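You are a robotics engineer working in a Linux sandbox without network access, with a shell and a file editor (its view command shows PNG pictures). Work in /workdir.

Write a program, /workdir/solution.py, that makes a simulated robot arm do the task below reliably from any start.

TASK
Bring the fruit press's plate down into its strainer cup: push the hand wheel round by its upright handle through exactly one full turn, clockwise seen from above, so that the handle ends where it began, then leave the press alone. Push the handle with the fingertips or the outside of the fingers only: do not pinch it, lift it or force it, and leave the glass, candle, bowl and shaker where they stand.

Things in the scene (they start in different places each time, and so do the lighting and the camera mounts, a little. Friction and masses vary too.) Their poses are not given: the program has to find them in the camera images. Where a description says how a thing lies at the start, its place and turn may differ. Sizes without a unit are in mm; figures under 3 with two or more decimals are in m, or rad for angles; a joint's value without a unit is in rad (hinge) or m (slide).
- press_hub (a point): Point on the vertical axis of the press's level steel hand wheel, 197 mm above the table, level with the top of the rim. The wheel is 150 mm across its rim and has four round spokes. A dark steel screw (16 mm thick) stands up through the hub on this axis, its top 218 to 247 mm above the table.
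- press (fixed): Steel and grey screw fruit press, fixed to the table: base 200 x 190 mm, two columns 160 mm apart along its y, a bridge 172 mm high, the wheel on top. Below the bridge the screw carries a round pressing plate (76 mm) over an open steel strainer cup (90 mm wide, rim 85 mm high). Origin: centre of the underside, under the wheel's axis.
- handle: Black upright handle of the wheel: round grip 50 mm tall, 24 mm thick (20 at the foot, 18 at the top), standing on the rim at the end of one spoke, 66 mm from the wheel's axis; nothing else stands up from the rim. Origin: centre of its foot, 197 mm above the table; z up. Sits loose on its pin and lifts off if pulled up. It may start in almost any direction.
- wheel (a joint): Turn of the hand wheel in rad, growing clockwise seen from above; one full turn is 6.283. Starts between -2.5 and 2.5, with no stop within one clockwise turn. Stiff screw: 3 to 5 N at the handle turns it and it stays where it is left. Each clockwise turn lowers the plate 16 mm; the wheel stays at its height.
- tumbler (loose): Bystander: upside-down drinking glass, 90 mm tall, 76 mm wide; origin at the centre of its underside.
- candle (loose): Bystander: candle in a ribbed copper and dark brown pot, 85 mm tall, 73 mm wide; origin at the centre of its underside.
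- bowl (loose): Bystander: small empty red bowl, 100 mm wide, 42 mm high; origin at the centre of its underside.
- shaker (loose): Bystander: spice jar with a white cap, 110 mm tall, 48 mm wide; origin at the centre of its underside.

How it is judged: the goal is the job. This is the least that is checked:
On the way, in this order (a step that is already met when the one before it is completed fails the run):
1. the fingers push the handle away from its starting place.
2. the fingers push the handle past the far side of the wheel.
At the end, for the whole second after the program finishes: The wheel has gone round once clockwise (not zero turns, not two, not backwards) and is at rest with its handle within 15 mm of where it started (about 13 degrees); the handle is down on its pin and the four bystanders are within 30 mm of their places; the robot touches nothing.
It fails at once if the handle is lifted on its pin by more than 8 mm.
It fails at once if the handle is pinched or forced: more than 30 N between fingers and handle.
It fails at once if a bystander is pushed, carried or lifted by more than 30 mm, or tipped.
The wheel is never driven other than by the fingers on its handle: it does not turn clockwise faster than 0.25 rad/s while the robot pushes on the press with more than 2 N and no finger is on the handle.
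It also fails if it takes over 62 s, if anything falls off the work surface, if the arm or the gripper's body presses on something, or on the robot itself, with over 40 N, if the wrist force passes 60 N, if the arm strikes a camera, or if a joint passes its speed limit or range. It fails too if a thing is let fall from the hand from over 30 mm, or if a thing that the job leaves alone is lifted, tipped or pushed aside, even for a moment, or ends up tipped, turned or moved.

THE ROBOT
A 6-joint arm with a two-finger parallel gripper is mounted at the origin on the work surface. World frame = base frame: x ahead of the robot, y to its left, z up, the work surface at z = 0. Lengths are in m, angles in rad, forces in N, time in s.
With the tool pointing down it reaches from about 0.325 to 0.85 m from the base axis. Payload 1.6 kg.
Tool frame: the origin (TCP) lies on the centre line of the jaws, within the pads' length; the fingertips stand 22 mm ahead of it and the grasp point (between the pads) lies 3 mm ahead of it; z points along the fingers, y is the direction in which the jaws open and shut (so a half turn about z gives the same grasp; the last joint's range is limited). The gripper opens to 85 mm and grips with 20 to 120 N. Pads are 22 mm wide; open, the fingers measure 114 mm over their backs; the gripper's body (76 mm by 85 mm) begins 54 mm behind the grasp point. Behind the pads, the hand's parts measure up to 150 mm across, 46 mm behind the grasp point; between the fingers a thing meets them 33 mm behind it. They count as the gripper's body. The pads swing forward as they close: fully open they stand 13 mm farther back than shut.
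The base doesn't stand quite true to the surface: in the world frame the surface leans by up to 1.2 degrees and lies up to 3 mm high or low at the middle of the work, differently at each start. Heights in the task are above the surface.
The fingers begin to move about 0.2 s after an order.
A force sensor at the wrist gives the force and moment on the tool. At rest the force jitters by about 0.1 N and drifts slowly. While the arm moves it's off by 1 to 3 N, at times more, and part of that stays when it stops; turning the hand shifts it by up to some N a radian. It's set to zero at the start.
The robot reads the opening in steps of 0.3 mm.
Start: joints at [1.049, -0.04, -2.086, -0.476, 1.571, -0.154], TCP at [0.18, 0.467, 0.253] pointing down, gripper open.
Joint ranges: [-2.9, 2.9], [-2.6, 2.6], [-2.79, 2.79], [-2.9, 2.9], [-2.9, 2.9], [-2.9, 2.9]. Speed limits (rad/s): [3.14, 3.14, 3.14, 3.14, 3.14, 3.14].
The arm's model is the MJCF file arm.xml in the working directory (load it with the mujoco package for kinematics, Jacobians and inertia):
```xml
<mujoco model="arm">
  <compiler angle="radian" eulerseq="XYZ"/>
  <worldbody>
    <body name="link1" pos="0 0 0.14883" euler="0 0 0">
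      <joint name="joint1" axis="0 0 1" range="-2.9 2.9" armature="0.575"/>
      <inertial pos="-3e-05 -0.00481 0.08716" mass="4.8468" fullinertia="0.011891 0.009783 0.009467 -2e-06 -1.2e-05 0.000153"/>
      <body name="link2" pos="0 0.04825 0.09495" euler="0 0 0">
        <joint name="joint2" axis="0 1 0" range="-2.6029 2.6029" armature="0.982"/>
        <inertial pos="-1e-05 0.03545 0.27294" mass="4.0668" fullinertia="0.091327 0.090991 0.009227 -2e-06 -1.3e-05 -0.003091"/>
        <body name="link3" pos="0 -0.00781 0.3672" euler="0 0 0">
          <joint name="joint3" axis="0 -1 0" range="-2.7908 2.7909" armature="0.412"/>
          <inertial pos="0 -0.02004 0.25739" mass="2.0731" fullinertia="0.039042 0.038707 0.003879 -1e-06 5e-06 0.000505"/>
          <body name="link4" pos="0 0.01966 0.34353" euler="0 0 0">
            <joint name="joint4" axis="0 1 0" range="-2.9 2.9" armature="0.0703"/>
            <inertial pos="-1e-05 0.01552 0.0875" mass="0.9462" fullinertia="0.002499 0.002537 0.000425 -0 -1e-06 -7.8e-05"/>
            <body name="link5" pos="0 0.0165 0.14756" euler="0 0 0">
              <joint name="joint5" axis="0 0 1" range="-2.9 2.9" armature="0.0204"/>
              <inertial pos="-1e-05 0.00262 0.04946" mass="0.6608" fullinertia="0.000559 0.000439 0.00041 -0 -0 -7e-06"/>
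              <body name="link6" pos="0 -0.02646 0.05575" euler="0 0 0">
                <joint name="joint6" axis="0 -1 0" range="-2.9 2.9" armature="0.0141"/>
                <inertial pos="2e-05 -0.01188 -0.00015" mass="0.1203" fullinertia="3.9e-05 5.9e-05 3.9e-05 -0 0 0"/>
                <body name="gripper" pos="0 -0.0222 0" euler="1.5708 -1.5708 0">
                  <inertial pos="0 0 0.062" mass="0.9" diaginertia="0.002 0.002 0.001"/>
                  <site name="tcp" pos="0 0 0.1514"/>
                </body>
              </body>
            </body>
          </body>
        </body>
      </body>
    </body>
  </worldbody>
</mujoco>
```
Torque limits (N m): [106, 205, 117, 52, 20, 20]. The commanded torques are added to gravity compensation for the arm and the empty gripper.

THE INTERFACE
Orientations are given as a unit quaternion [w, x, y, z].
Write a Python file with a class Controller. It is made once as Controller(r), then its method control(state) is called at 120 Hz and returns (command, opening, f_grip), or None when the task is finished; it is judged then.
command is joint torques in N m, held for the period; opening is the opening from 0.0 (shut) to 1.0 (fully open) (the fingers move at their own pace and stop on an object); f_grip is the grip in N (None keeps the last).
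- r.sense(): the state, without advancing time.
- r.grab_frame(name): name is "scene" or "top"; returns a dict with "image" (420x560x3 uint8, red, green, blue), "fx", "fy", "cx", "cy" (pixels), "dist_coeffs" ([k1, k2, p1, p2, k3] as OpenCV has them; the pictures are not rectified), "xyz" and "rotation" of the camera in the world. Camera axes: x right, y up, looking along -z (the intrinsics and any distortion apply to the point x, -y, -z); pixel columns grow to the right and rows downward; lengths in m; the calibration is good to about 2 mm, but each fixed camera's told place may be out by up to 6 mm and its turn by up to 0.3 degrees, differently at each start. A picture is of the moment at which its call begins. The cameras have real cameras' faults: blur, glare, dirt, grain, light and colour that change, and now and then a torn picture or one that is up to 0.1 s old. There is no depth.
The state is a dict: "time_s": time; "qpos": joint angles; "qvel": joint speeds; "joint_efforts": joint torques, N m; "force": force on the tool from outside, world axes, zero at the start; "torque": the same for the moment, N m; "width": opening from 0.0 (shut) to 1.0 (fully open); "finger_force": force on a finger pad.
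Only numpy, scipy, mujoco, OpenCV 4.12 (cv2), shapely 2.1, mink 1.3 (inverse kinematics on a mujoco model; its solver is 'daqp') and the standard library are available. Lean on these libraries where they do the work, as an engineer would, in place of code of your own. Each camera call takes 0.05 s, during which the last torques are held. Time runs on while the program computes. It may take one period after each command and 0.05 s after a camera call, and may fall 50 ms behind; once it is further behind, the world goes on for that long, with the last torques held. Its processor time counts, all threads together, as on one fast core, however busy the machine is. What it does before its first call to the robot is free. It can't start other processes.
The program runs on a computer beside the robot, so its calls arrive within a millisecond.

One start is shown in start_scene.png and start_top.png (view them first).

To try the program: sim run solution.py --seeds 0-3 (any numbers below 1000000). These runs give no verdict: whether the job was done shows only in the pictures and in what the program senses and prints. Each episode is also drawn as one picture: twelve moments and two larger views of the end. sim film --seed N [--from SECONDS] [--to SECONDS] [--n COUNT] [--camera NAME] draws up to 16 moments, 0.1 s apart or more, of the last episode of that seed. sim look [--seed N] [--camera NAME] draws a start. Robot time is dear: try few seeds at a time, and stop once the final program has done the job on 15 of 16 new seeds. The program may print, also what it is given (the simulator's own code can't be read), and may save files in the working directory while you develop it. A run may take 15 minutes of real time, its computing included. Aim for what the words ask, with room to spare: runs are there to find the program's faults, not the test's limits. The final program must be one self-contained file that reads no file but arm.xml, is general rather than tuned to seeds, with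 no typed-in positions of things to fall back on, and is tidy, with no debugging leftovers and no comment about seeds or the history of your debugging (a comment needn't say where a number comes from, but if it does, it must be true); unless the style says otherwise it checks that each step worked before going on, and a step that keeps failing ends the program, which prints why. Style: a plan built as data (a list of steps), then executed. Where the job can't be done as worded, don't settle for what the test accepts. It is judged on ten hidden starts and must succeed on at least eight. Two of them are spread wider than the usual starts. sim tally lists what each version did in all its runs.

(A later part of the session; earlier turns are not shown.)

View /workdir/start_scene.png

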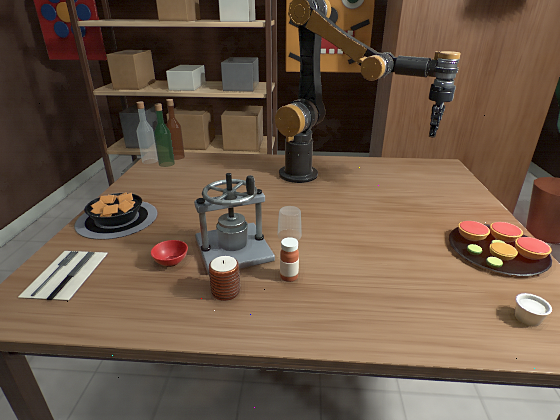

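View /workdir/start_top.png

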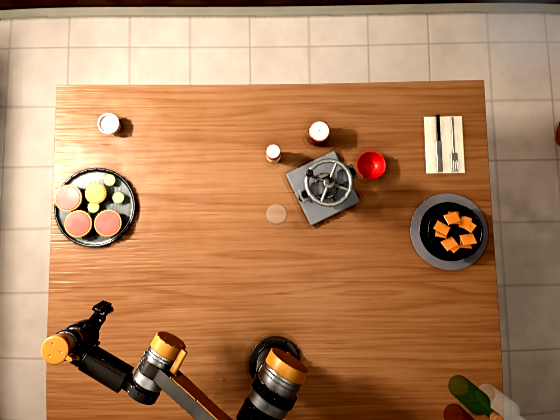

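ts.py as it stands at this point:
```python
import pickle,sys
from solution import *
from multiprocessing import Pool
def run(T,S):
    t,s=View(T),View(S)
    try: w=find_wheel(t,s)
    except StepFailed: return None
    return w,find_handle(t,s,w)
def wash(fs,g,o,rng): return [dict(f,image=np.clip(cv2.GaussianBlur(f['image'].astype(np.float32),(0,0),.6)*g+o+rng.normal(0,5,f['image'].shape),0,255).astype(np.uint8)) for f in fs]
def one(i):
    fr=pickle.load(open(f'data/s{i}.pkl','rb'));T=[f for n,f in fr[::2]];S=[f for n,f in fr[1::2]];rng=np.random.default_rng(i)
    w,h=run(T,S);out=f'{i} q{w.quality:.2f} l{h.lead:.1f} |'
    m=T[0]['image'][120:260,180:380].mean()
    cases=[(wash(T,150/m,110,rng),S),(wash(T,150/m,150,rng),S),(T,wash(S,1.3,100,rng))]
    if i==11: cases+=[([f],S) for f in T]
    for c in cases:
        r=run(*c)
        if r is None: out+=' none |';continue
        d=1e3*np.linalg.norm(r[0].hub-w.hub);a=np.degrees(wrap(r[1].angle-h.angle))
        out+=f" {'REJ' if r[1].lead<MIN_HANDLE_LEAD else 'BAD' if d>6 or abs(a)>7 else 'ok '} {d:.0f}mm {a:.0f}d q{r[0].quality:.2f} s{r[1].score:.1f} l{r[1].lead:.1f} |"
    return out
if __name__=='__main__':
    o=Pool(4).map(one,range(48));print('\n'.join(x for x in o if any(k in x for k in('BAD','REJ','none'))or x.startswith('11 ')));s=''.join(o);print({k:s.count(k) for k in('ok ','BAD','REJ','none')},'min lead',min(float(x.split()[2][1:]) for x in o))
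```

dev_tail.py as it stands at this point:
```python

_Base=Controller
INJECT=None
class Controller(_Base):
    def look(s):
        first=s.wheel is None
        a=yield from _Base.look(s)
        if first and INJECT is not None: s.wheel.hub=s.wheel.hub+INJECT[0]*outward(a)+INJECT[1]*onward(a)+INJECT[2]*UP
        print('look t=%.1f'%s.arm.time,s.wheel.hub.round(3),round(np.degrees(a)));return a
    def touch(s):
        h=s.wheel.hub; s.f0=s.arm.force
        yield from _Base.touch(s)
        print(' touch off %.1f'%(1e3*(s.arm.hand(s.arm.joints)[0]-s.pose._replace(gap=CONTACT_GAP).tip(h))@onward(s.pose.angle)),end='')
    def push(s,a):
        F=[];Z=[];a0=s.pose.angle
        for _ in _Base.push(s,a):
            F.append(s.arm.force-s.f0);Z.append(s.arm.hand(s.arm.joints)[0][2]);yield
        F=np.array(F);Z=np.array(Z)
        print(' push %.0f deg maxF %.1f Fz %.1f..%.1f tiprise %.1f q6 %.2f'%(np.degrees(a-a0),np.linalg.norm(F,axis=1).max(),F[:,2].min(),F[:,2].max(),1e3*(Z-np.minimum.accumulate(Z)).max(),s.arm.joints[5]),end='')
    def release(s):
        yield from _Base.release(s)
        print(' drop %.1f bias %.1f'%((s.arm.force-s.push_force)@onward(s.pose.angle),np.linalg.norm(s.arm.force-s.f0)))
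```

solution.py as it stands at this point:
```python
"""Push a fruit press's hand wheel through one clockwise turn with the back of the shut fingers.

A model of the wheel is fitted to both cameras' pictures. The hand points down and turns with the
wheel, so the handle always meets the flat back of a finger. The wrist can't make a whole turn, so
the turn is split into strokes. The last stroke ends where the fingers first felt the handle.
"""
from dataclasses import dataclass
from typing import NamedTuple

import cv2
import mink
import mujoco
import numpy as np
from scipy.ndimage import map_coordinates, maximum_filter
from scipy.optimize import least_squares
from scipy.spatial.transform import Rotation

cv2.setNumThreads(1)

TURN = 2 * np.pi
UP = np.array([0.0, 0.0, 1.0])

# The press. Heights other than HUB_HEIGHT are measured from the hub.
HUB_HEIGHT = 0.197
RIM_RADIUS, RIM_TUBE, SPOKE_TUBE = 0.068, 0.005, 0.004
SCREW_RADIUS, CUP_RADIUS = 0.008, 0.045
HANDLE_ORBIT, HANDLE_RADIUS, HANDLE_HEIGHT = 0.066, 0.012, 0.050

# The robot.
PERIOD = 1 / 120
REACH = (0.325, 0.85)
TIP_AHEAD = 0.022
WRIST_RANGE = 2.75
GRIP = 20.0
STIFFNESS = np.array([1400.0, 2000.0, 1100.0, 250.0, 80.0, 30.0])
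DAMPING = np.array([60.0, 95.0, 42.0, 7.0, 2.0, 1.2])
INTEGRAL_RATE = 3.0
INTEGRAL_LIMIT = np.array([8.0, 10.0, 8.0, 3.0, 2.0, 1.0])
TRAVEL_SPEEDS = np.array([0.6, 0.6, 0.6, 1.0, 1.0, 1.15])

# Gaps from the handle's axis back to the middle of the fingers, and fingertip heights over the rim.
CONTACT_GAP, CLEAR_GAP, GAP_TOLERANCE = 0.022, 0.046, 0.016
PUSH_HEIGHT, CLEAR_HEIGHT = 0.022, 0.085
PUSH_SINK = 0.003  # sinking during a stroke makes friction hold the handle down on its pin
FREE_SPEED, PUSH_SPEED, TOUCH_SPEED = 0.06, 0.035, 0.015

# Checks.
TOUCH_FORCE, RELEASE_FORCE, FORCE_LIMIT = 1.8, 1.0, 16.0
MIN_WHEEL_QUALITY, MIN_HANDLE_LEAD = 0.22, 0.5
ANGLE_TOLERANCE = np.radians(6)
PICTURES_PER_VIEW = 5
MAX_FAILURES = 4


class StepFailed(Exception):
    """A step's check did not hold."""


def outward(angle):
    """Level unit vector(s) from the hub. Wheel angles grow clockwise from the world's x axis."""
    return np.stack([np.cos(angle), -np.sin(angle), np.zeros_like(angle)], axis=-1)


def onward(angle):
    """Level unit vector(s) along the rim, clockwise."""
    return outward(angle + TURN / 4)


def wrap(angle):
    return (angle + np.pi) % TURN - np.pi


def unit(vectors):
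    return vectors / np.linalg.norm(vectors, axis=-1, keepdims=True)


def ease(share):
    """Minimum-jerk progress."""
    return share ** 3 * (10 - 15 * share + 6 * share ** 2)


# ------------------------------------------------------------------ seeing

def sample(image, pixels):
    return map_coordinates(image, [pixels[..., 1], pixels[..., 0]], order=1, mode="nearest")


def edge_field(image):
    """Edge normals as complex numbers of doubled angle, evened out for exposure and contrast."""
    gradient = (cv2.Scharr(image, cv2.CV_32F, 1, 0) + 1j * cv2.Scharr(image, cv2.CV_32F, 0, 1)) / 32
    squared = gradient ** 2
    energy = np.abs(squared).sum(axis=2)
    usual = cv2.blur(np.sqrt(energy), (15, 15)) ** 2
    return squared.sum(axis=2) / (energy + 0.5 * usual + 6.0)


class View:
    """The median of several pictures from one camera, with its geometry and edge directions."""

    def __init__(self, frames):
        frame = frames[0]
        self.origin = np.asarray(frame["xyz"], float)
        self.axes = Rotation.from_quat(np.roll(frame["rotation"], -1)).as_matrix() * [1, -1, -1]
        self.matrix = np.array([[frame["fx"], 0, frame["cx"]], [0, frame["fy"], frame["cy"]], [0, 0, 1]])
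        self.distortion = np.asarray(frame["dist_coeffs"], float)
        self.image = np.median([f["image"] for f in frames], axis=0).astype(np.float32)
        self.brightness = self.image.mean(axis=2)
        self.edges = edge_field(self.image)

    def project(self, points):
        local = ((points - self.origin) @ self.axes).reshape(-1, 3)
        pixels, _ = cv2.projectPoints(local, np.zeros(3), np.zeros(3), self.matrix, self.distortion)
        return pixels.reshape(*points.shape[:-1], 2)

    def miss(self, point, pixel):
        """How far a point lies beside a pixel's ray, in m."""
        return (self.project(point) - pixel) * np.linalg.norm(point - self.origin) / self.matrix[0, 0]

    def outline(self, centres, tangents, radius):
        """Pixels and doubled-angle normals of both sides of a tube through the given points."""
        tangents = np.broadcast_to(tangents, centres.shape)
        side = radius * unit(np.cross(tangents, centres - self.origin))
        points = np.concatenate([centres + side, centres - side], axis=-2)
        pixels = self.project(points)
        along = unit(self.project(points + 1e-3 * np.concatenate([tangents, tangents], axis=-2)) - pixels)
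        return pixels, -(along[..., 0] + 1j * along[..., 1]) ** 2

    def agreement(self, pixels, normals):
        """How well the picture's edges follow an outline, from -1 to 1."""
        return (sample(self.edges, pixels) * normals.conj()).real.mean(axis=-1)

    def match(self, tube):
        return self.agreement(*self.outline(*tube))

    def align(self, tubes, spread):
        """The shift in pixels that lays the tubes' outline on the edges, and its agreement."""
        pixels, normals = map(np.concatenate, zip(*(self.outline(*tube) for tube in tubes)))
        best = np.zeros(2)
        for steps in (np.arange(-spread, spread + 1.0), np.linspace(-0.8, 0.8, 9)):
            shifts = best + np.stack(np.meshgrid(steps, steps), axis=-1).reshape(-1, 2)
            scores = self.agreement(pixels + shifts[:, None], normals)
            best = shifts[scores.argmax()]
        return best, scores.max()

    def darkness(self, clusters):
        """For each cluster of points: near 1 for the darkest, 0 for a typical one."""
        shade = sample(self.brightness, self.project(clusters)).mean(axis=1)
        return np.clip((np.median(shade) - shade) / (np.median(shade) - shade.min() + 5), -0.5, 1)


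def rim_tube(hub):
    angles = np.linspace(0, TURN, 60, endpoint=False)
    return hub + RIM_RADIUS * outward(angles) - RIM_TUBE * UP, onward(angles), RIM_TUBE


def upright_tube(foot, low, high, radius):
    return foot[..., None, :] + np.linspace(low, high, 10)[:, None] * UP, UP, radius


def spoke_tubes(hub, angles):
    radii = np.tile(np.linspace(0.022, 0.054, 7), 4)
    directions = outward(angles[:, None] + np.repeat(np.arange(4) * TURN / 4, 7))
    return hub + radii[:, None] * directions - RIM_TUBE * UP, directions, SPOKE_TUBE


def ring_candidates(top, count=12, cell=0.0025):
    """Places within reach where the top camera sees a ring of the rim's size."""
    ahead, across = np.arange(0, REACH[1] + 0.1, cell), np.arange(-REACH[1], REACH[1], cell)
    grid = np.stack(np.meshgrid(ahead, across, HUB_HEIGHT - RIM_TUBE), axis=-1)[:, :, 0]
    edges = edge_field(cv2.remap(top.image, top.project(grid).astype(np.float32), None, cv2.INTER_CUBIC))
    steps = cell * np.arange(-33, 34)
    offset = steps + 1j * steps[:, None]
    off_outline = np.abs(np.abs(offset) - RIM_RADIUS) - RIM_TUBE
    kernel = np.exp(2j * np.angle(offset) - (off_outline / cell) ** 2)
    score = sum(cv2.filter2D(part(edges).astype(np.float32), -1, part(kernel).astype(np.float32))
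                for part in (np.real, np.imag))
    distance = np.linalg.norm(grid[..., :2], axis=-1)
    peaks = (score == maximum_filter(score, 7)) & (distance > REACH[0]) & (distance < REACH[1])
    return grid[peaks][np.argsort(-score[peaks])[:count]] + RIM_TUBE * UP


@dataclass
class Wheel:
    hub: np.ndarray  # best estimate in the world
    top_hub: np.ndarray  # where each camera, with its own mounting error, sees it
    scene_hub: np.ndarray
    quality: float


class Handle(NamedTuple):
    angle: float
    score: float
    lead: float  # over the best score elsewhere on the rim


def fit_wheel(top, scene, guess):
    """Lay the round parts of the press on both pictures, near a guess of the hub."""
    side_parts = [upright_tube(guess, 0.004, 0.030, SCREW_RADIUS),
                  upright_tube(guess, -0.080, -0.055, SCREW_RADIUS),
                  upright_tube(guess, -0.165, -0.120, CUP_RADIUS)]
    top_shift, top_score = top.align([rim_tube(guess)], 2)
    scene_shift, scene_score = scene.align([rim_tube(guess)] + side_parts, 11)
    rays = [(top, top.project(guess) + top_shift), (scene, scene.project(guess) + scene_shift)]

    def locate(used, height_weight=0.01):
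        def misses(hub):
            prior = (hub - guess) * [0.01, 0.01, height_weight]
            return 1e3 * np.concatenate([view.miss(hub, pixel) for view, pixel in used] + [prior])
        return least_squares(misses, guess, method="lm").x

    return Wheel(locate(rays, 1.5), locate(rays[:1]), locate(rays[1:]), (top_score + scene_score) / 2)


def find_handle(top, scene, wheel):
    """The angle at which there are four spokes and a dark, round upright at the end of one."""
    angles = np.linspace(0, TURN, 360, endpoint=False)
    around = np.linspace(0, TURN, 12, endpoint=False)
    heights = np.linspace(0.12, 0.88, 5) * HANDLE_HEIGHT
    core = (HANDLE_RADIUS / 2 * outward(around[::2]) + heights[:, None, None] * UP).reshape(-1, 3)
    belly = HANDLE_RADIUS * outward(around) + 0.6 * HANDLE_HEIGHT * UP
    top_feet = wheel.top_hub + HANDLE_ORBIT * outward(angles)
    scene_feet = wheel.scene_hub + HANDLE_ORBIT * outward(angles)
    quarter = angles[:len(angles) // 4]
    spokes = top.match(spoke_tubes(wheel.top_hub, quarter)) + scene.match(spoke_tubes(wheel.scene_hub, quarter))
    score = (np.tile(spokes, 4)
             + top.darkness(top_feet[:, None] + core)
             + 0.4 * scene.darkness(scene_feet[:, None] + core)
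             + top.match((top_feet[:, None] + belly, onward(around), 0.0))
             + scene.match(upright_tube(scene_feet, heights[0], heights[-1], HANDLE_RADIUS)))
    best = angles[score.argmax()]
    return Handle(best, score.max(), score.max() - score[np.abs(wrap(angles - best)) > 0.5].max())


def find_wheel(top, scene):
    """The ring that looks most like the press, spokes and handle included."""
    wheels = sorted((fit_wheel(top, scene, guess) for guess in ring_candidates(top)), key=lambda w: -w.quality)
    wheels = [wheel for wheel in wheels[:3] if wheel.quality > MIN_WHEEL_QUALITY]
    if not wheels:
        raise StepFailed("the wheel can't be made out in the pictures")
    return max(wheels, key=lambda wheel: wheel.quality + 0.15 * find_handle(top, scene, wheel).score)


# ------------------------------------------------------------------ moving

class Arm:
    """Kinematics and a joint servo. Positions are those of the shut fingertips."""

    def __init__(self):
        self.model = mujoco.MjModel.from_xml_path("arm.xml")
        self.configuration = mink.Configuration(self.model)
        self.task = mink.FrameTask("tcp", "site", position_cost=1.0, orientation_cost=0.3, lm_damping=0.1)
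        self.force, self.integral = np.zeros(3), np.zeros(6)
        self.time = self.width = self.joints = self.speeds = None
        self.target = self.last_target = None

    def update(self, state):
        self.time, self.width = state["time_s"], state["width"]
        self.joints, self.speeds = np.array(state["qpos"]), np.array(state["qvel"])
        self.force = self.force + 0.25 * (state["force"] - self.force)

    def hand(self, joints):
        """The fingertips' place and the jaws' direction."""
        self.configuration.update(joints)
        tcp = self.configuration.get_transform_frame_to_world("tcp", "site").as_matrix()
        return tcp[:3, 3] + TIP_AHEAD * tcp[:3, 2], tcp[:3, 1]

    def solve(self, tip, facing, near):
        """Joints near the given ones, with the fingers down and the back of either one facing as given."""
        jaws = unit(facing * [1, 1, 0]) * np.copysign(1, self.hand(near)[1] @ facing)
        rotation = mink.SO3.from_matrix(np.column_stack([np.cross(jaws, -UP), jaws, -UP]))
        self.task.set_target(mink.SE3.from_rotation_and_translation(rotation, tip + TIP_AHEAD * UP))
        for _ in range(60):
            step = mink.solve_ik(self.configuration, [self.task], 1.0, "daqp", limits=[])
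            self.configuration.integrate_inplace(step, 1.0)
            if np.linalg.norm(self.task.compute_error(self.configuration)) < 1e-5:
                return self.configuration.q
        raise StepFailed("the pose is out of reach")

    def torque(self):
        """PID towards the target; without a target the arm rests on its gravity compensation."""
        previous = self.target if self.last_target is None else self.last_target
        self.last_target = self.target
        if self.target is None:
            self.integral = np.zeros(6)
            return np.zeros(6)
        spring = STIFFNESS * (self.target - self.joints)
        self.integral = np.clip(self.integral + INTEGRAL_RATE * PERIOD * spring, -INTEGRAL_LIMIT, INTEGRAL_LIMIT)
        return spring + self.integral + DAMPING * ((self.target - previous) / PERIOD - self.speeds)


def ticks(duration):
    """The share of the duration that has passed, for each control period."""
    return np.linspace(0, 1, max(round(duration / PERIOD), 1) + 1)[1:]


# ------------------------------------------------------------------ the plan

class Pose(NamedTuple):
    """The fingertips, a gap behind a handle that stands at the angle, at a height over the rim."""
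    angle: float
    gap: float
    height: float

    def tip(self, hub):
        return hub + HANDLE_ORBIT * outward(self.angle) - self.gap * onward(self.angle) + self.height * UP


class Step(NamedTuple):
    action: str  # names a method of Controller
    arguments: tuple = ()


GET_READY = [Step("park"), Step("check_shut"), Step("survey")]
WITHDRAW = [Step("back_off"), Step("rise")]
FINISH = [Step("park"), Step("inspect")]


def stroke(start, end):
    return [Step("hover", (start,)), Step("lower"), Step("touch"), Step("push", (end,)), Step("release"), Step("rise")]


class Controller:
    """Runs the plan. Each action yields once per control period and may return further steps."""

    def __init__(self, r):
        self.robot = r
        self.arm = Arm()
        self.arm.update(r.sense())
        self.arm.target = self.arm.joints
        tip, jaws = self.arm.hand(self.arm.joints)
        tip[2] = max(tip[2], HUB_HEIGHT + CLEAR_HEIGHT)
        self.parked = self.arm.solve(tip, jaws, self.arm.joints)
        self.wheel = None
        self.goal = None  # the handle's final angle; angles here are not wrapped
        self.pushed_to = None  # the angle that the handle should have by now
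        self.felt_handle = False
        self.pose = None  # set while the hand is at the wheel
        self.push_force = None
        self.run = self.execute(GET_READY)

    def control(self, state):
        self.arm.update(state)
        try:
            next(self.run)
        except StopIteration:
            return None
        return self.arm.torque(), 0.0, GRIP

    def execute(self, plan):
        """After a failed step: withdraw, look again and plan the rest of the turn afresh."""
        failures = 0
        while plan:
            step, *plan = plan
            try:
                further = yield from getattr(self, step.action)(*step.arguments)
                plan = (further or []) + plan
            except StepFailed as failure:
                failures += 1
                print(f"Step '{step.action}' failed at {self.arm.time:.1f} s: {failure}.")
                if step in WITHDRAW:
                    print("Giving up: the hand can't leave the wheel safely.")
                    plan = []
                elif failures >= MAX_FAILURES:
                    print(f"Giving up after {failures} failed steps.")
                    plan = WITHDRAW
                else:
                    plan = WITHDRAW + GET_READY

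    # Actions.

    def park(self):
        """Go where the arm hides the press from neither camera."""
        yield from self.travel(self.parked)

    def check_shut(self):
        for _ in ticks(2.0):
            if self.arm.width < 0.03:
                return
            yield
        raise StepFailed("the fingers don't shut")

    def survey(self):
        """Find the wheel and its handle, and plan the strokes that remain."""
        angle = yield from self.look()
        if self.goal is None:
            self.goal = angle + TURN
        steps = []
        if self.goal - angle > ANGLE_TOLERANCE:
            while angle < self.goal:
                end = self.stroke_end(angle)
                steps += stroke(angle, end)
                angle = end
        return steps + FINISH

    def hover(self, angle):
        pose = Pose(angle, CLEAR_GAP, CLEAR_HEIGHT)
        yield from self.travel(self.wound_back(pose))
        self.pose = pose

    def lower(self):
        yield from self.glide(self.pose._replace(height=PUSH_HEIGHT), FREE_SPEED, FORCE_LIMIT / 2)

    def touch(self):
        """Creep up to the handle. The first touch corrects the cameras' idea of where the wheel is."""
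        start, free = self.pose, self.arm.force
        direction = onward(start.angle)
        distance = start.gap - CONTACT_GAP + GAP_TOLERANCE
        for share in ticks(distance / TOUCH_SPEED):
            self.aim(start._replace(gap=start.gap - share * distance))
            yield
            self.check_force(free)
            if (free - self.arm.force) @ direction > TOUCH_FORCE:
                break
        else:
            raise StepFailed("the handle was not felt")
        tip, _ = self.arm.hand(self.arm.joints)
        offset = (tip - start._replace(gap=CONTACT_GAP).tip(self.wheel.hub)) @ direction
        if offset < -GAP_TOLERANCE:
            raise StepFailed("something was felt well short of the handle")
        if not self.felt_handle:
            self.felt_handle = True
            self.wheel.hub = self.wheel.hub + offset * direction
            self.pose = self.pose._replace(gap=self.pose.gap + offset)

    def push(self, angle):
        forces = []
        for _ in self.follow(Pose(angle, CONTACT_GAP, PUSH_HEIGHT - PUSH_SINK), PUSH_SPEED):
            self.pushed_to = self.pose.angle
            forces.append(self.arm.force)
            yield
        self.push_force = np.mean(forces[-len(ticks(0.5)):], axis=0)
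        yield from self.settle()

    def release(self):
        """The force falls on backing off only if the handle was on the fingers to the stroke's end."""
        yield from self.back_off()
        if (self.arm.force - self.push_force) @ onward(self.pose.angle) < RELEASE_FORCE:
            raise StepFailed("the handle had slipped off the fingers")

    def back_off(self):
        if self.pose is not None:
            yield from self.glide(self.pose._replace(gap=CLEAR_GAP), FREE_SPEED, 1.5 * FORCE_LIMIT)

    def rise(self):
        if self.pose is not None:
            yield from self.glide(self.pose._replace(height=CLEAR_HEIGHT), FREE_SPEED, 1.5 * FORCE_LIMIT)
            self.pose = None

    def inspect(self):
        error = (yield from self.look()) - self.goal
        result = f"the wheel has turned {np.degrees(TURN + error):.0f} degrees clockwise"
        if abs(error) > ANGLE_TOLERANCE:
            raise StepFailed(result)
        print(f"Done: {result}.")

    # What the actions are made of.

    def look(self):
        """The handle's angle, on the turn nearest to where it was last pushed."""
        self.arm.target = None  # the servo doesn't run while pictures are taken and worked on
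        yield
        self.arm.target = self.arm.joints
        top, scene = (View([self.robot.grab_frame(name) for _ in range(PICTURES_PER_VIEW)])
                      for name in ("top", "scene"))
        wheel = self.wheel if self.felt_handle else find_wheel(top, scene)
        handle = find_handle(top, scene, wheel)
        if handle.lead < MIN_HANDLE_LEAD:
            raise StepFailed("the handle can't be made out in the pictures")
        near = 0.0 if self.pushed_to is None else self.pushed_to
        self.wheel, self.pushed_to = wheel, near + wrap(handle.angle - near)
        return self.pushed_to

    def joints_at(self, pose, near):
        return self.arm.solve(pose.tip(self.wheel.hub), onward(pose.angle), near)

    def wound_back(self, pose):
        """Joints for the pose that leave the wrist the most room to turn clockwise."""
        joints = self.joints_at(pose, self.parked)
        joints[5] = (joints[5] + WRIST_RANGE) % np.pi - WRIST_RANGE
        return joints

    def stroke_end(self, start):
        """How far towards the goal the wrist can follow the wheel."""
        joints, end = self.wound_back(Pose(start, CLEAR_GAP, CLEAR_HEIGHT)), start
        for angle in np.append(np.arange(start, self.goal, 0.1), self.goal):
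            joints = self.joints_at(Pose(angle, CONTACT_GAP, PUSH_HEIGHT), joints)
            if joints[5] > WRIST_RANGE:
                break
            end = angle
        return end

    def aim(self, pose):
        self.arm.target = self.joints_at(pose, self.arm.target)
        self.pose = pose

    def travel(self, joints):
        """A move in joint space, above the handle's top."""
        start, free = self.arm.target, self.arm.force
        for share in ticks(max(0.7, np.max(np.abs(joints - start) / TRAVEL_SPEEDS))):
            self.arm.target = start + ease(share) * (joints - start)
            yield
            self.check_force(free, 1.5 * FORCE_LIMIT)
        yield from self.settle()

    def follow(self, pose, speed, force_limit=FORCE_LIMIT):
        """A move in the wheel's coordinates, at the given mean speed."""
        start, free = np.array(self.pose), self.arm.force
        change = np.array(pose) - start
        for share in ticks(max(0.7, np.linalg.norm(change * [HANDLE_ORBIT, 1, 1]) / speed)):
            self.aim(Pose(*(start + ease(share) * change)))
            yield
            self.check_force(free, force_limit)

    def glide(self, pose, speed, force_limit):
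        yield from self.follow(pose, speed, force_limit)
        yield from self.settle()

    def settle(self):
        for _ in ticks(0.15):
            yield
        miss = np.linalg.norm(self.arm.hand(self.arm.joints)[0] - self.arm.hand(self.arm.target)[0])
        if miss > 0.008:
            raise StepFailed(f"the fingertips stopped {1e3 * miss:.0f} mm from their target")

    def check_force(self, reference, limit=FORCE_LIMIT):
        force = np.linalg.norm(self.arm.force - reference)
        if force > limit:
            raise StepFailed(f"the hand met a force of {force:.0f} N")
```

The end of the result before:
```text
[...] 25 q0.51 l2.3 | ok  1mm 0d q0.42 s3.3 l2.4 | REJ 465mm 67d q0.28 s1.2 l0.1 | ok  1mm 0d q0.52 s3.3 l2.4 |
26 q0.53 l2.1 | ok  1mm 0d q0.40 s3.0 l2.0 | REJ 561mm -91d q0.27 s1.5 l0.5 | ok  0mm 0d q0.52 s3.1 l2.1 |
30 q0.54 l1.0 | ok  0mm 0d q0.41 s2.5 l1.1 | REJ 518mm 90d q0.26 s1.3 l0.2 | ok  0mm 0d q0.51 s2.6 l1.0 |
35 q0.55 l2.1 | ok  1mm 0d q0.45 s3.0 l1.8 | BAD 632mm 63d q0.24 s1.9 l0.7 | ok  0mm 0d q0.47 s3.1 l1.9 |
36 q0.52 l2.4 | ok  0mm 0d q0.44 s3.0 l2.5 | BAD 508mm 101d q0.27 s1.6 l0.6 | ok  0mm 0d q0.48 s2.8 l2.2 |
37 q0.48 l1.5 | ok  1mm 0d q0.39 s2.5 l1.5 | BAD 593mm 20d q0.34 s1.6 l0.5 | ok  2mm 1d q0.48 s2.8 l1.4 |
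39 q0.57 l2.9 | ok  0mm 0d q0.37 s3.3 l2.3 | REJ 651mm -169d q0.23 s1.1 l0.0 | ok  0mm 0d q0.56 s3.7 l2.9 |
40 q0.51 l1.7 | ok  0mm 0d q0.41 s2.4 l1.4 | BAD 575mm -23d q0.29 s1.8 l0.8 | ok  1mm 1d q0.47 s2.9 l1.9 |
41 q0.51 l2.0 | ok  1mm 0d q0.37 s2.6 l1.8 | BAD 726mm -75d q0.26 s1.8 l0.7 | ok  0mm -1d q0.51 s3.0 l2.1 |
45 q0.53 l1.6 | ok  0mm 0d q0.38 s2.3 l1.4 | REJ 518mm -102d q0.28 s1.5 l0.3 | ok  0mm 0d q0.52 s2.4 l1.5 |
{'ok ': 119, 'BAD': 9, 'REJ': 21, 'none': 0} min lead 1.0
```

```bash
cd /workdir; python - <<'E'
s=open('solution.py').read()
a=s.index("def ring_candidates");b=s.index("@dataclass\nclass Wheel")
s=s[:a]+'''def ring_map(view, grid, cell):
    """For each point of a level grid, how much the camera sees of a rim centred there."""
    edges = edge_field(cv2.remap(view.image, view.project(grid).astype(np.float32), None, cv2.INTER_CUBIC))
    steps = cell * np.arange(-36, 37)
    offset = steps + 1j * steps[:, None]
    bearing = np.angle(offset)
    sight = grid.mean(axis=(0, 1)) - view.origin
    slant = (sight[0] * np.cos(bearing) + sight[1] * np.sin(bearing)) / sight[2]
    half_width = RIM_TUBE * np.hypot(1, slant)
    off_outline = np.abs(np.abs(offset) - RIM_RADIUS) / half_width - 1
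    kernel = np.exp(2j * bearing - (2 * off_outline) ** 2) / half_width
    kernel /= np.abs(kernel).sum()
    return sum(cv2.filter2D(part(edges).astype(np.float32), -1, part(kernel).astype(np.float32))
               for part in (np.real, np.imag))


def ring_candidates(top, scene, count=12, cell=0.0025):
    """Places within reach where the top camera sees a rim, and the scene camera sees one close by."""
    ahead, across = np.arange(0, REACH[1] + 0.1, cell), np.arange(-REACH[1], REACH[1], cell)
    grid = np.stack(np.meshgrid(ahead, across, HUB_HEIGHT - RIM_TUBE), axis=-1)[:, :, 0]
    score = ring_map(top, grid, cell) + maximum_filter(ring_map(scene, grid, cell), (15, 33))
    distance = np.linalg.norm(grid[..., :2], axis=-1)
    peaks = (score == maximum_filter(score, 5)) & (distance > REACH[0]) & (distance < REACH[1])
    return grid[peaks][np.argsort(-score[peaks])[:count]] + RIM_TUBE * UP


'''+s[b:]
s=s.replace("    quality: float\n","    top_score: float\n    scene_score: float\n").replace("(top_score + scene_score) / 2)","top_score, scene_score)")
a=s.index("    wheels = sorted(");b=s.index("# ------------------------------------------------------------------ moving")
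s=s[:a]+'''    wheels = [fit_wheel(top, scene, guess) for guess in ring_candidates(top, scene)]
    wheels = [wheel for wheel in wheels if wheel.scene_score > MIN_SCENE_SCORE]
    if not wheels:
        raise StepFailed("the wheel can't be made out in the pictures")
    return max(wheels, key=lambda w: w.top_score + w.scene_score + 0.5 * find_handle(top, scene, w).score)


'''+s[b:]
s=s.replace("MIN_WHEEL_QUALITY, MIN_HANDLE_LEAD = 0.22, 0.5","MIN_SCENE_SCORE, MIN_HANDLE_LEAD = 0.22, 0.6")
s=s.replace("PICTURES_PER_VIEW = 5","PICTURES_TAKEN, PICTURES_KEPT = 8, 4").replace("PICTURES_PER_VIEW","PICTURES_TAKEN").replace("MAX_FAILURES = 4","MAX_FAILURES = 5")
s=s.replace('''        self.image = np.median([f["image"] for f in frames], axis=0).astype(np.float32)
''','''        images = sorted((f["image"] for f in frames), key=lambda image: np.count_nonzero(image > 250))
        self.image = np.median(images[:PICTURES_KEPT], axis=0).astype(np.float32)
''').replace("The median of several pictures from one camera,","The median of one camera's least overexposed pictures,")
open('solution.py','w').write(s)
E
sed -i 's/\.quality/.scene_score/g' ts.py; sed -i "s/for x in o))$/for x in o),'min scene',min(float(x.split()[1][1:]) for x in o))/" ts.py; OMP_NUM_THREADS=1 python ts.py
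```

```text
5 q0.39 l1.9 | ok  1mm 0d q0.39 s2.7 l1.8 | BAD 10mm -5d q0.41 s2.9 l2.2 | ok  0mm 0d q0.35 s2.8 l1.8 |
11 q0.44 l2.2 | ok  0mm 0d q0.45 s3.0 l2.1 | ok  1mm 1d q0.45 s2.1 l1.5 | ok  0mm 0d q0.40 s3.2 l2.4 | ok  2mm 0d q0.45 s2.9 l2.1 | ok  0mm 0d q0.45 s3.1 l2.1 | ok  1mm 1d q0.45 s2.6 l1.9 | ok  1mm 0d q0.45 s3.1 l2.3 | ok  0mm 0d q0.45 s3.0 l2.0 |
12 q0.47 l2.8 | ok  2mm 1d q0.45 s3.2 l2.7 | ok  1mm 1d q0.47 s3.1 l2.6 | none |
18 q0.43 l1.7 | ok  0mm -1d q0.43 s2.6 l1.5 | BAD 21mm -7d q0.47 s2.2 l1.1 | ok  0mm -1d q0.42 s2.8 l1.6 |
37 q0.40 l1.5 | ok  1mm 0d q0.40 s2.5 l1.5 | REJ 25mm 3d q0.36 s1.7 l0.5 | ok  2mm 1d q0.40 s2.8 l1.4 |
38 q0.45 l2.0 | ok  0mm 0d q0.45 s2.8 l2.0 | ok  0mm -1d q0.45 s2.6 l1.9 | none |
{'ok ': 144, 'BAD': 2, 'REJ': 1, 'none': 2} min lead 1.0 min scene 0.36
```

```bash
cd /workdir; python - <<'E'
s=open('solution.py').read()
if 'LAST_RETRY_TIME' not in s:
    s=s.replace("MAX_FAILURES = 5\n","MAX_FAILURES = 5\nLAST_RETRY_TIME = 43.0  # a later retry would not finish in the time allowed\n")
    s=s.replace('''                    plan = WITHDRAW
                else:''','''                    plan = WITHDRAW
                elif self.arm.time > LAST_RETRY_TIME:
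                    print("Giving up: there is no time for another try.")
                    plan = WITHDRAW
                else:''')
    open('solution.py','w').write(s)
E
n=0; for inj in "(.013,0,.007)" "(-.013,0,-.007)"; do n=$((n+1)); sed "s/^INJECT=None/INJECT=$inj/" dev_tail.py | cat solution.py - > dev.py; echo INJ $inj; sim run dev.py --seeds $((n+1)),$((n+5)) | grep -v drawn; done
cat solution.py dev_tail.py > dev.py; cat >> dev.py <<'E'
_B2=Controller
class Controller(_B2):
    cut=False
    def push(s,a):
        if a==s.goal and not s.cut: s.cut=True;a-=.5
        yield from _B2.push(s,a)
E
echo SHORT; sim run dev.py --seeds 9
```

```text
INJ (.013,0,.007)
seed 2: ran (34.43 s, 0.45 s of it while the program computed)
  peaks (forces smoothed over 0.04 s; joint_speed as a share of its limit): {'wrist_N': 7.68, 'joint_speed': 0.69}
  printed:
    look t=0.9 [ 0.626 -0.086  0.203] 121
     touch off 3.3 push 223 deg maxF 9.5 Fz -1.3..5.1 tiprise 0.6 q6 2.69 drop 3.0 bias 1.5
     touch off 1.0 push 137 deg maxF 7.1 Fz -0.8..3.0 tiprise 0.0 q6 1.74 drop 2.5 bias 1.5
    look t=32.3 [ 0.624 -0.084  0.203] 482
    Done: the wheel has turned 361 degrees clockwise.
seed 6: ran (46.18 s, 0.64 s of it while the program computed)
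  peaks (forces smoothed over 0.04 s; joint_speed as a share of its limit): {'wrist_N': 16.12, 'joint_speed': 0.69}
  printed:
    look t=0.9 [ 0.559 -0.139  0.204] -92
     touch off 1.0Step 'push' failed at 10.7 s: the hand met a force of 16 N.
    look t=15.1 [ 0.56  -0.139  0.204] -34
     touch off 7.1 push 218 deg maxF 8.2 Fz -1.6..3.6 tiprise 1.6 q6 2.75 drop 3.4 bias 3.4
     touch off 0.4 push 84 deg maxF 6.4 Fz -1.3..2.2 tiprise 0.4 q6 1.26 drop 2.7 bias 2.6
    look t=44.1 [ 0.56  -0.139  0.204] 268
    Done: the wheel has turned 360 degrees clockwise.
2 run
INJ (-.013,0,-.007)
seed 3: ran (36.28 s, 0.53 s of it while the program computed)
  peaks (forces smoothed over 0.04 s; joint_speed as a share of its limit): {'wrist_N': 17.43, 'joint_speed': 0.56}
  printed:
    look t=0.9 [ 0.523 -0.112  0.189] -74
     touch off -4.1Step 'push' failed at 13.5 s: the hand met a force of 16 N.
    look t=18.3 [ 0.519 -0.111  0.189] 150
     touch off 6.9 push 136 deg maxF 10.6 Fz -2.0..3.2 tiprise 1.3 q6 1.62 drop 3.6 bias 1.4
    look t=34.2 [ 0.519 -0.111  0.189] 286
    Done: the wheel has turned 360 degrees clockwise.
seed 7: ran (11.61 s, 0.47 s of it while the program computed)
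  peaks (forces smoothed over 0.04 s; joint_speed as a share of its limit): {'wrist_N': 35.5, 'joint_speed': 0.69}
  printed:
    look t=0.9 [0.548 0.1   0.192] 26
     touch off 8.0Step 'push' failed at 9.9 s: the hand met a force of 16 N.
    Step 'back_off' failed at 10.3 s: the hand met a force of 25 N.
    Giving up: the hand can't leave the wheel safely.
2 run
SHORT
seed 9: ran (46.24 s, 0.59 s of it while the program computed)
  peaks (forces smoothed over 0.04 s; joint_speed as a share of its limit): {'wrist_N': 7.16, 'joint_speed': 0.69}
  printed:
    look t=0.9 [ 0.687 -0.017  0.198] 119
     touch off 1.4 push 218 deg maxF 8.9 Fz -2.0..4.7 tiprise 0.2 q6 2.67 drop 3.7 bias 2.3
     touch off 0.0 push 114 deg maxF 7.0 Fz -0.9..3.3 tiprise 0.8 q6 1.35 drop 4.1 bias 2.3
    look t=30.9 [ 0.685 -0.016  0.198] 449
    Step 'inspect' failed at 30.9 s: the wheel has turned 330 degrees clockwise.
    look t=32.6 [ 0.685 -0.016  0.198] 449
     touch off 1.8 push 30 deg maxF 6.1 Fz -0.9..4.0 tiprise 0.2 q6 -1.30 drop 3.6 bias 0.5
    look t=44.1 [ 0.685 -0.016  0.198] 479
    Done: the wheel has turned 360 degrees clockwise.
seed 9 drawn, picture: /workdir/pics/film_62_9.png
1 run
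```

```bash
cd /workdir; python - <<'E'
s=open('solution.py').read()
def rep(a,b):
    global s
    assert s.count(a)==1,a
    s=s.replace(a,b)
def between(a,b,new):
    global s
    i=s.index(a);j=s.index(b,i) if b else len(s);s=s[:i]+new+s[j:]
between("A model of the wheel",'"""\nfrom','''A model of the wheel is fitted to both cameras' pictures, and two light touches on the handle take
out the cameras' mounting error. The hand points down and turns with the wheel, so the handle always
meets the flat back of a finger. The wrist can't make a whole turn, so the turn is split into
strokes. The last stroke ends where the first began.
''')
rep("TRAVEL_SPEEDS = np.array([0.6, 0.6, 0.6, 1.0, 1.0, 1.15])","TRAVEL_SPEEDS = np.array([0.8, 0.8, 0.8, 1.5, 1.5, 2.0])\nRAMP_TIME = 0.5")
rep("PUSH_HEIGHT, CLEAR_HEIGHT =","SIDE_GAP = 0.023  # at contact with the fingers' narrow side\nPUSH_HEIGHT, CLEAR_HEIGHT =")
rep("axis back to the middle","axis to the middle")
rep("0.06, 0.035, 0.015","0.10, 0.045, 0.015")
between("def ease(share)","# ------------------------------------------------------------------ seeing","")
rep("# ------------------------------------------------------------------ the plan",'''def ramped(duration):
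    """Progress in each period of a move that would take the duration at full speed, with soft ends."""
    speed = np.convolve(np.ones_like(ticks(duration)), np.hanning(len(ticks(RAMP_TIME))))
    return np.cumsum(speed) / speed.sum()


# ------------------------------------------------------------------ the plan''')
between("class Pose","class Step(",'''class Pose(NamedTuple):
    """Where the fingertips are, relative to the foot of a handle that stands at the angle."""
    angle: float
    behind: float
    height: float
    outside: float = 0.0

    def tip(self, hub):
        return (hub + (HANDLE_ORBIT + self.outside) * outward(self.angle)
                - self.behind * onward(self.angle) + self.height * UP)

    def towards(self, other, share):
        return Pose(*(np.array(self) + share * np.subtract(other, self)))

    def distance(self, other):
        return np.linalg.norm(np.subtract(other, self) * [HANDLE_ORBIT, 1, 1, 1])


''')
between("def stroke(","class Controller",'''def stroke(start, end, calibrate):
    """Steps that push the handle from one angle to another, first feeling for it from two sides if asked."""
    if calibrate:
        approach = [Step("hover", (Pose(start, 0.0, CLEAR_HEIGHT, CLEAR_GAP),)),
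                    Step("move", (Pose(start, 0.0, PUSH_HEIGHT, CLEAR_GAP),)),
                    Step("touch", (Pose(start, 0.0, PUSH_HEIGHT, SIDE_GAP), True)),
                    Step("move", (Pose(start, CLEAR_GAP, PUSH_HEIGHT, CLEAR_GAP),))]
    else:
        approach = [Step("hover", (Pose(start, CLEAR_GAP, CLEAR_HEIGHT),))]
    return approach + [Step("move", (Pose(start, CLEAR_GAP, PUSH_HEIGHT),)),
                       Step("touch", (Pose(start, CONTACT_GAP, PUSH_HEIGHT), calibrate)),
                       Step("push", (Pose(end, CONTACT_GAP, PUSH_HEIGHT - PUSH_SINK),)),
                       Step("release"),
                       Step("rise")]


''')
rep("        self.felt_handle = False\n","        self.started = False  # whether the wheel has been pushed\n")
rep("        self.push_force = None\n","        self.free_force = self.push_force = None  # sensor readings without and with the handle's load\n")
rep("""        if self.goal is None:
            self.goal""","""        if not self.started:
            self.goal""")
rep("stroke(angle, end)\n","stroke(angle, end, calibrate=not steps)\n")
rep("self.wheel if self.felt_handle","self.wheel if self.started")
between("    def hover","    def release",'''    def hover(self, pose):
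        yield from self.travel(self.wound_back(pose))
        self.pose, self.free_force = pose, self.arm.force

    def move(self, pose, force_limit=0.75 * FORCE_LIMIT):
        yield from self.follow(pose, FREE_SPEED, force_limit)
        yield from self.settle()

    def touch(self, contact, calibrate):
        """Creep up to the handle; when calibrating, shift the wheel's place to where it was felt."""
        start, expected = self.pose, contact.tip(self.wheel.hub)
        direction = unit(expected - start.tip(self.wheel.hub))
        farthest = start.towards(contact, 1 + GAP_TOLERANCE / start.distance(contact))
        self.free_force = self.arm.force
        for share in ticks(start.distance(farthest) / TOUCH_SPEED):
            self.aim(start.towards(farthest, share))
            yield
            self.check_force(FORCE_LIMIT / 2)
            if (self.free_force - self.arm.force) @ direction > TOUCH_FORCE:
                break
        else:
            raise StepFailed("the handle was not felt")
        offset = (self.arm.hand(self.arm.joints)[0] - expected) @ direction
        if offset < -GAP_TOLERANCE:
            raise StepFailed("something was felt well short of the handle")
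        if calibrate:
            self.wheel.hub = self.wheel.hub + offset * direction
            self.pose = start.towards(farthest, share - offset / start.distance(farthest))

    def push(self, end):
        """Push along the rim. A blocked push goes back along its own arc, which unloads the handle."""
        start, forces = self.pose, []
        self.started = True
        try:
            for _ in self.follow(end, PUSH_SPEED, FORCE_LIMIT):
                self.pushed_to = self.pose.angle
                forces.append(self.arm.force)
                yield
        except StepFailed:
            yield from self.move(self.pose._replace(angle=max(start.angle, self.pose.angle - 0.4)), ESCAPE_FORCE)
            raise
        self.push_force = np.mean(forces[-len(ticks(RAMP_TIME)):], axis=0)
        yield from self.settle()

''')
between("    def back_off","    def inspect",'''    def back_off(self):
        """Get clear of the handle before rising, so that the fingers can't drag it up."""
        if self.pose is not None:
            side = "outside" if self.pose.outside > self.pose.behind else "behind"
            gap = max(CLEAR_GAP, getattr(self.pose, side) + 0.01)
            yield from self.move(self.pose._replace(**{side: gap}), ESCAPE_FORCE)

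    def rise(self):
        if self.pose is not None:
            yield from self.move(self.pose._replace(height=CLEAR_HEIGHT), ESCAPE_FORCE)
            self.pose = None

''')
rep("TOUCH_FORCE, RELEASE_FORCE, FORCE_LIMIT = 1.8, 1.0, 16.0","TOUCH_FORCE, RELEASE_FORCE = 1.8, 1.0\nFORCE_LIMIT, ESCAPE_FORCE = 16.0, 28.0")
rep('''        joints = self.joints_at(pose, self.parked)
        joints[5] = (joints[5] + WRIST_RANGE) % np.pi - WRIST_RANGE
        return joints
''','''        joints = self.joints_at(Pose(pose.angle, CONTACT_GAP, PUSH_HEIGHT), self.parked)
        joints[5] = (joints[5] - WRIST_RANGE[0]) % np.pi + WRIST_RANGE[0]
        return self.joints_at(pose, joints)
''')
rep("WRIST_RANGE = 2.75","WRIST_RANGE = (-2.65, 2.75)  # while pushing; the rest of the range is for getting to and from the handle")
rep("joints[5] > WRIST_RANGE:","joints[5] > WRIST_RANGE[1]:")
between("    def travel","    def settle",'''    def travel(self, joints):
        """A move in joint space, above the handle's top."""
        start, self.free_force = self.arm.target, self.arm.force
        for share in ramped(np.max(np.abs(joints - start) / TRAVEL_SPEEDS)):
            self.arm.target = start + share * (joints - start)
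            yield
            self.check_force(1.5 * FORCE_LIMIT)
        yield from self.settle()

    def follow(self, pose, speed, force_limit):
        """A move in the wheel's coordinates."""
        start = self.pose
        for share in ramped(start.distance(pose) / speed):
            self.aim(start.towards(pose, share))
            yield
            self.check_force(force_limit)

''')
rep("def check_force(self, reference, limit=FORCE_LIMIT)","def check_force(self, limit)")
rep("self.arm.force - reference","self.arm.force - self.free_force")
open('solution.py','w').write(s)
E
cat > dev_tail.py <<'E'

_Base=Controller
INJECT=None
class Controller(_Base):
    def look(s):
        first=s.wheel is None
        a=yield from _Base.look(s)
        if first and INJECT is not None: s.wheel.hub=s.wheel.hub+INJECT[0]*outward(a)+INJECT[1]*onward(a)+INJECT[2]*UP
        print('look t=%.1f'%s.arm.time,s.wheel.hub.round(3),round(np.degrees(a)));return a
    def touch(s,c,cal):
        e=c.tip(s.wheel.hub);d=unit(e-s.pose.tip(s.wheel.hub))
        yield from _Base.touch(s,c,cal)
        print(' touch %.1f'%(1e3*(s.arm.hand(s.arm.joints)[0]-e)@d),end='')
    def move(s,*a):
        m=0
        for _ in _Base.move(s,*a): m=max(m,np.linalg.norm(s.arm.force-s.free_force));yield
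        print(' mv(%.1fN %.1fmm)'%(m,1e3*np.linalg.norm(s.arm.hand(s.arm.joints)[0]-s.arm.hand(s.arm.target)[0])),end='')
    def hover(s,p):
        yield from _Base.hover(s,p)
        print('\n hover %.1fmm'%(1e3*np.linalg.norm(s.arm.hand(s.arm.joints)[0]-s.arm.hand(s.arm.target)[0])),end='')
    def push(s,a):
        F=[];a0=s.pose.angle
        for _ in _Base.push(s,a):
            F.append(s.arm.force-s.free_force);yield
        F=np.array(F)
        print(' push %.0f deg maxF %.1f Fz %.1f..%.1f'%(np.degrees(a.angle-a0),np.linalg.norm(F,axis=1).max(),F[:,2].min(),F[:,2].max()),end='')
    def release(s):
        yield from _Base.release(s)
        print(' drop %.1f'%((s.arm.force-s.push_force)@onward(s.pose.angle)),end='')
E
n=0; for inj in "(.013,0,.007)" "(-.013,0,-.007)"; do n=$((n+1)); sed "s/^INJECT=None/INJECT=$inj/" dev_tail.py | cat solution.py - > dev.py; echo INJ $inj; sim run dev.py --seeds $((n+1)),$((n+5)) | grep -v drawn; done
```

```text
INJ (.013,0,.007)
seed 2: ran (36.53 s, 0.62 s of it while the program computed)
  peaks (forces smoothed over 0.04 s; joint_speed as a share of its limit): {'wrist_N': 7.05, 'joint_speed': 0.66}
  printed:
    look t=0.8 [ 0.626 -0.086  0.203] 121
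    
     hover 0.7mm mv(1.5N 0.2mm) touch 5.3 mv(2.9N 0.3mm) mv(2.2N 0.1mm) touch 3.4 push 223 deg maxF 9.2 Fz -1.8..6.8 mv(5.1N 1.3mm) drop 2.8 mv(2.6N 0.2mm)
     hover 0.2mm mv(1.4N 0.4mm) touch 0.5 push 137 deg maxF 7.1 Fz -1.1..5.0 mv(3.5N 0.7mm) drop 4.7 mv(2.3N 0.3mm)look t=34.4 [ 0.626 -0.08   0.203] 482
    Done: the wheel has turned 361 degrees clockwise.
seed 6: ran (36.37 s, 0.66 s of it while the program computed)
  peaks (forces smoothed over 0.04 s; joint_speed as a share of its limit): {'wrist_N': 6.9, 'joint_speed': 0.65}
  printed:
    look t=0.8 [ 0.559 -0.139  0.204] -92
    
     hover 0.8mm mv(1.8N 0.3mm) touch 12.4 mv(2.9N 0.2mm) mv(1.0N 0.2mm) touch -0.5 push 275 deg maxF 7.8 Fz -1.3..4.2 mv(7.5N 1.1mm) drop 3.5 mv(3.5N 0.2mm)
     hover 0.2mm mv(1.8N 0.8mm) touch -0.3 push 85 deg maxF 7.5 Fz -1.0..4.1 mv(3.4N 0.5mm) drop 3.8 mv(3.8N 0.3mm)look t=34.3 [ 0.559 -0.152  0.204] 269
    Done: the wheel has turned 361 degrees clockwise.
2 run
INJ (-.013,0,-.007)
seed 3: ran (34.09 s, 0.6 s of it while the program computed)
  peaks (forces smoothed over 0.04 s; joint_speed as a share of its limit): {'wrist_N': 6.38, 'joint_speed': 0.65}
  printed:
    look t=0.8 [ 0.523 -0.112  0.189] -74
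    
     hover 1.4mm mv(1.5N 0.4mm) touch -12.3 mv(4.5N 0.3mm) mv(1.9N 0.6mm) touch -5.8 push 252 deg maxF 6.7 Fz -1.8..4.0 mv(4.4N 1.1mm) drop 3.6 mv(2.1N 0.2mm)
     hover 0.2mm mv(1.9N 0.4mm) touch -0.8 push 108 deg maxF 7.1 Fz -0.6..4.6 mv(5.5N 1.1mm) drop 4.3 mv(1.9N 0.3mm)look t=32.0 [ 0.521 -0.099  0.189] 286
    Done: the wheel has turned 360 degrees clockwise.
seed 7: ran (51.35 s, 1.05 s of it while the program computed)
  peaks (forces smoothed over 0.04 s; joint_speed as a share of its limit): {'wrist_N': 5.87, 'joint_speed': 0.66}
  printed:
    look t=0.8 [0.548 0.1   0.192] 26
    
     hover 0.9mm mv(1.6N 0.2mm)Step 'touch' failed at 5.8 s: something was felt well short of the handle.
     mv(2.3N 0.5mm) mv(1.5N 0.3mm)look t=9.8 [0.56  0.094 0.199] 26
    
     hover 1.0mm mv(1.4N 0.3mm) touch -5.4 mv(2.6N 0.1mm) mv(2.1N 0.1mm) touch -1.7 push 132 deg maxF 6.2 Fz -0.9..4.5 mv(2.8N 0.7mm) drop 3.0 mv(3.1N 0.2mm)
     hover 0.2mm mv(2.0N 0.5mm) touch 0.3 push 172 deg maxF 7.4 Fz -1.3..3.8 mv(5.3N 1.3mm) drop 3.8 mv(2.9N 0.2mm)
     hover 0.2mm mv(1.6N 0.4mm) touch 0.1 push 56 deg maxF 5.4 Fz -1.1..4.1 mv(3.5N 1.2mm) drop 3.9 mv(1.8N 0.3mm)look t=49.2 [0.565 0.093 0.199] 388
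    Done: the wheel has turned 362 degrees clockwise.
2 run
```

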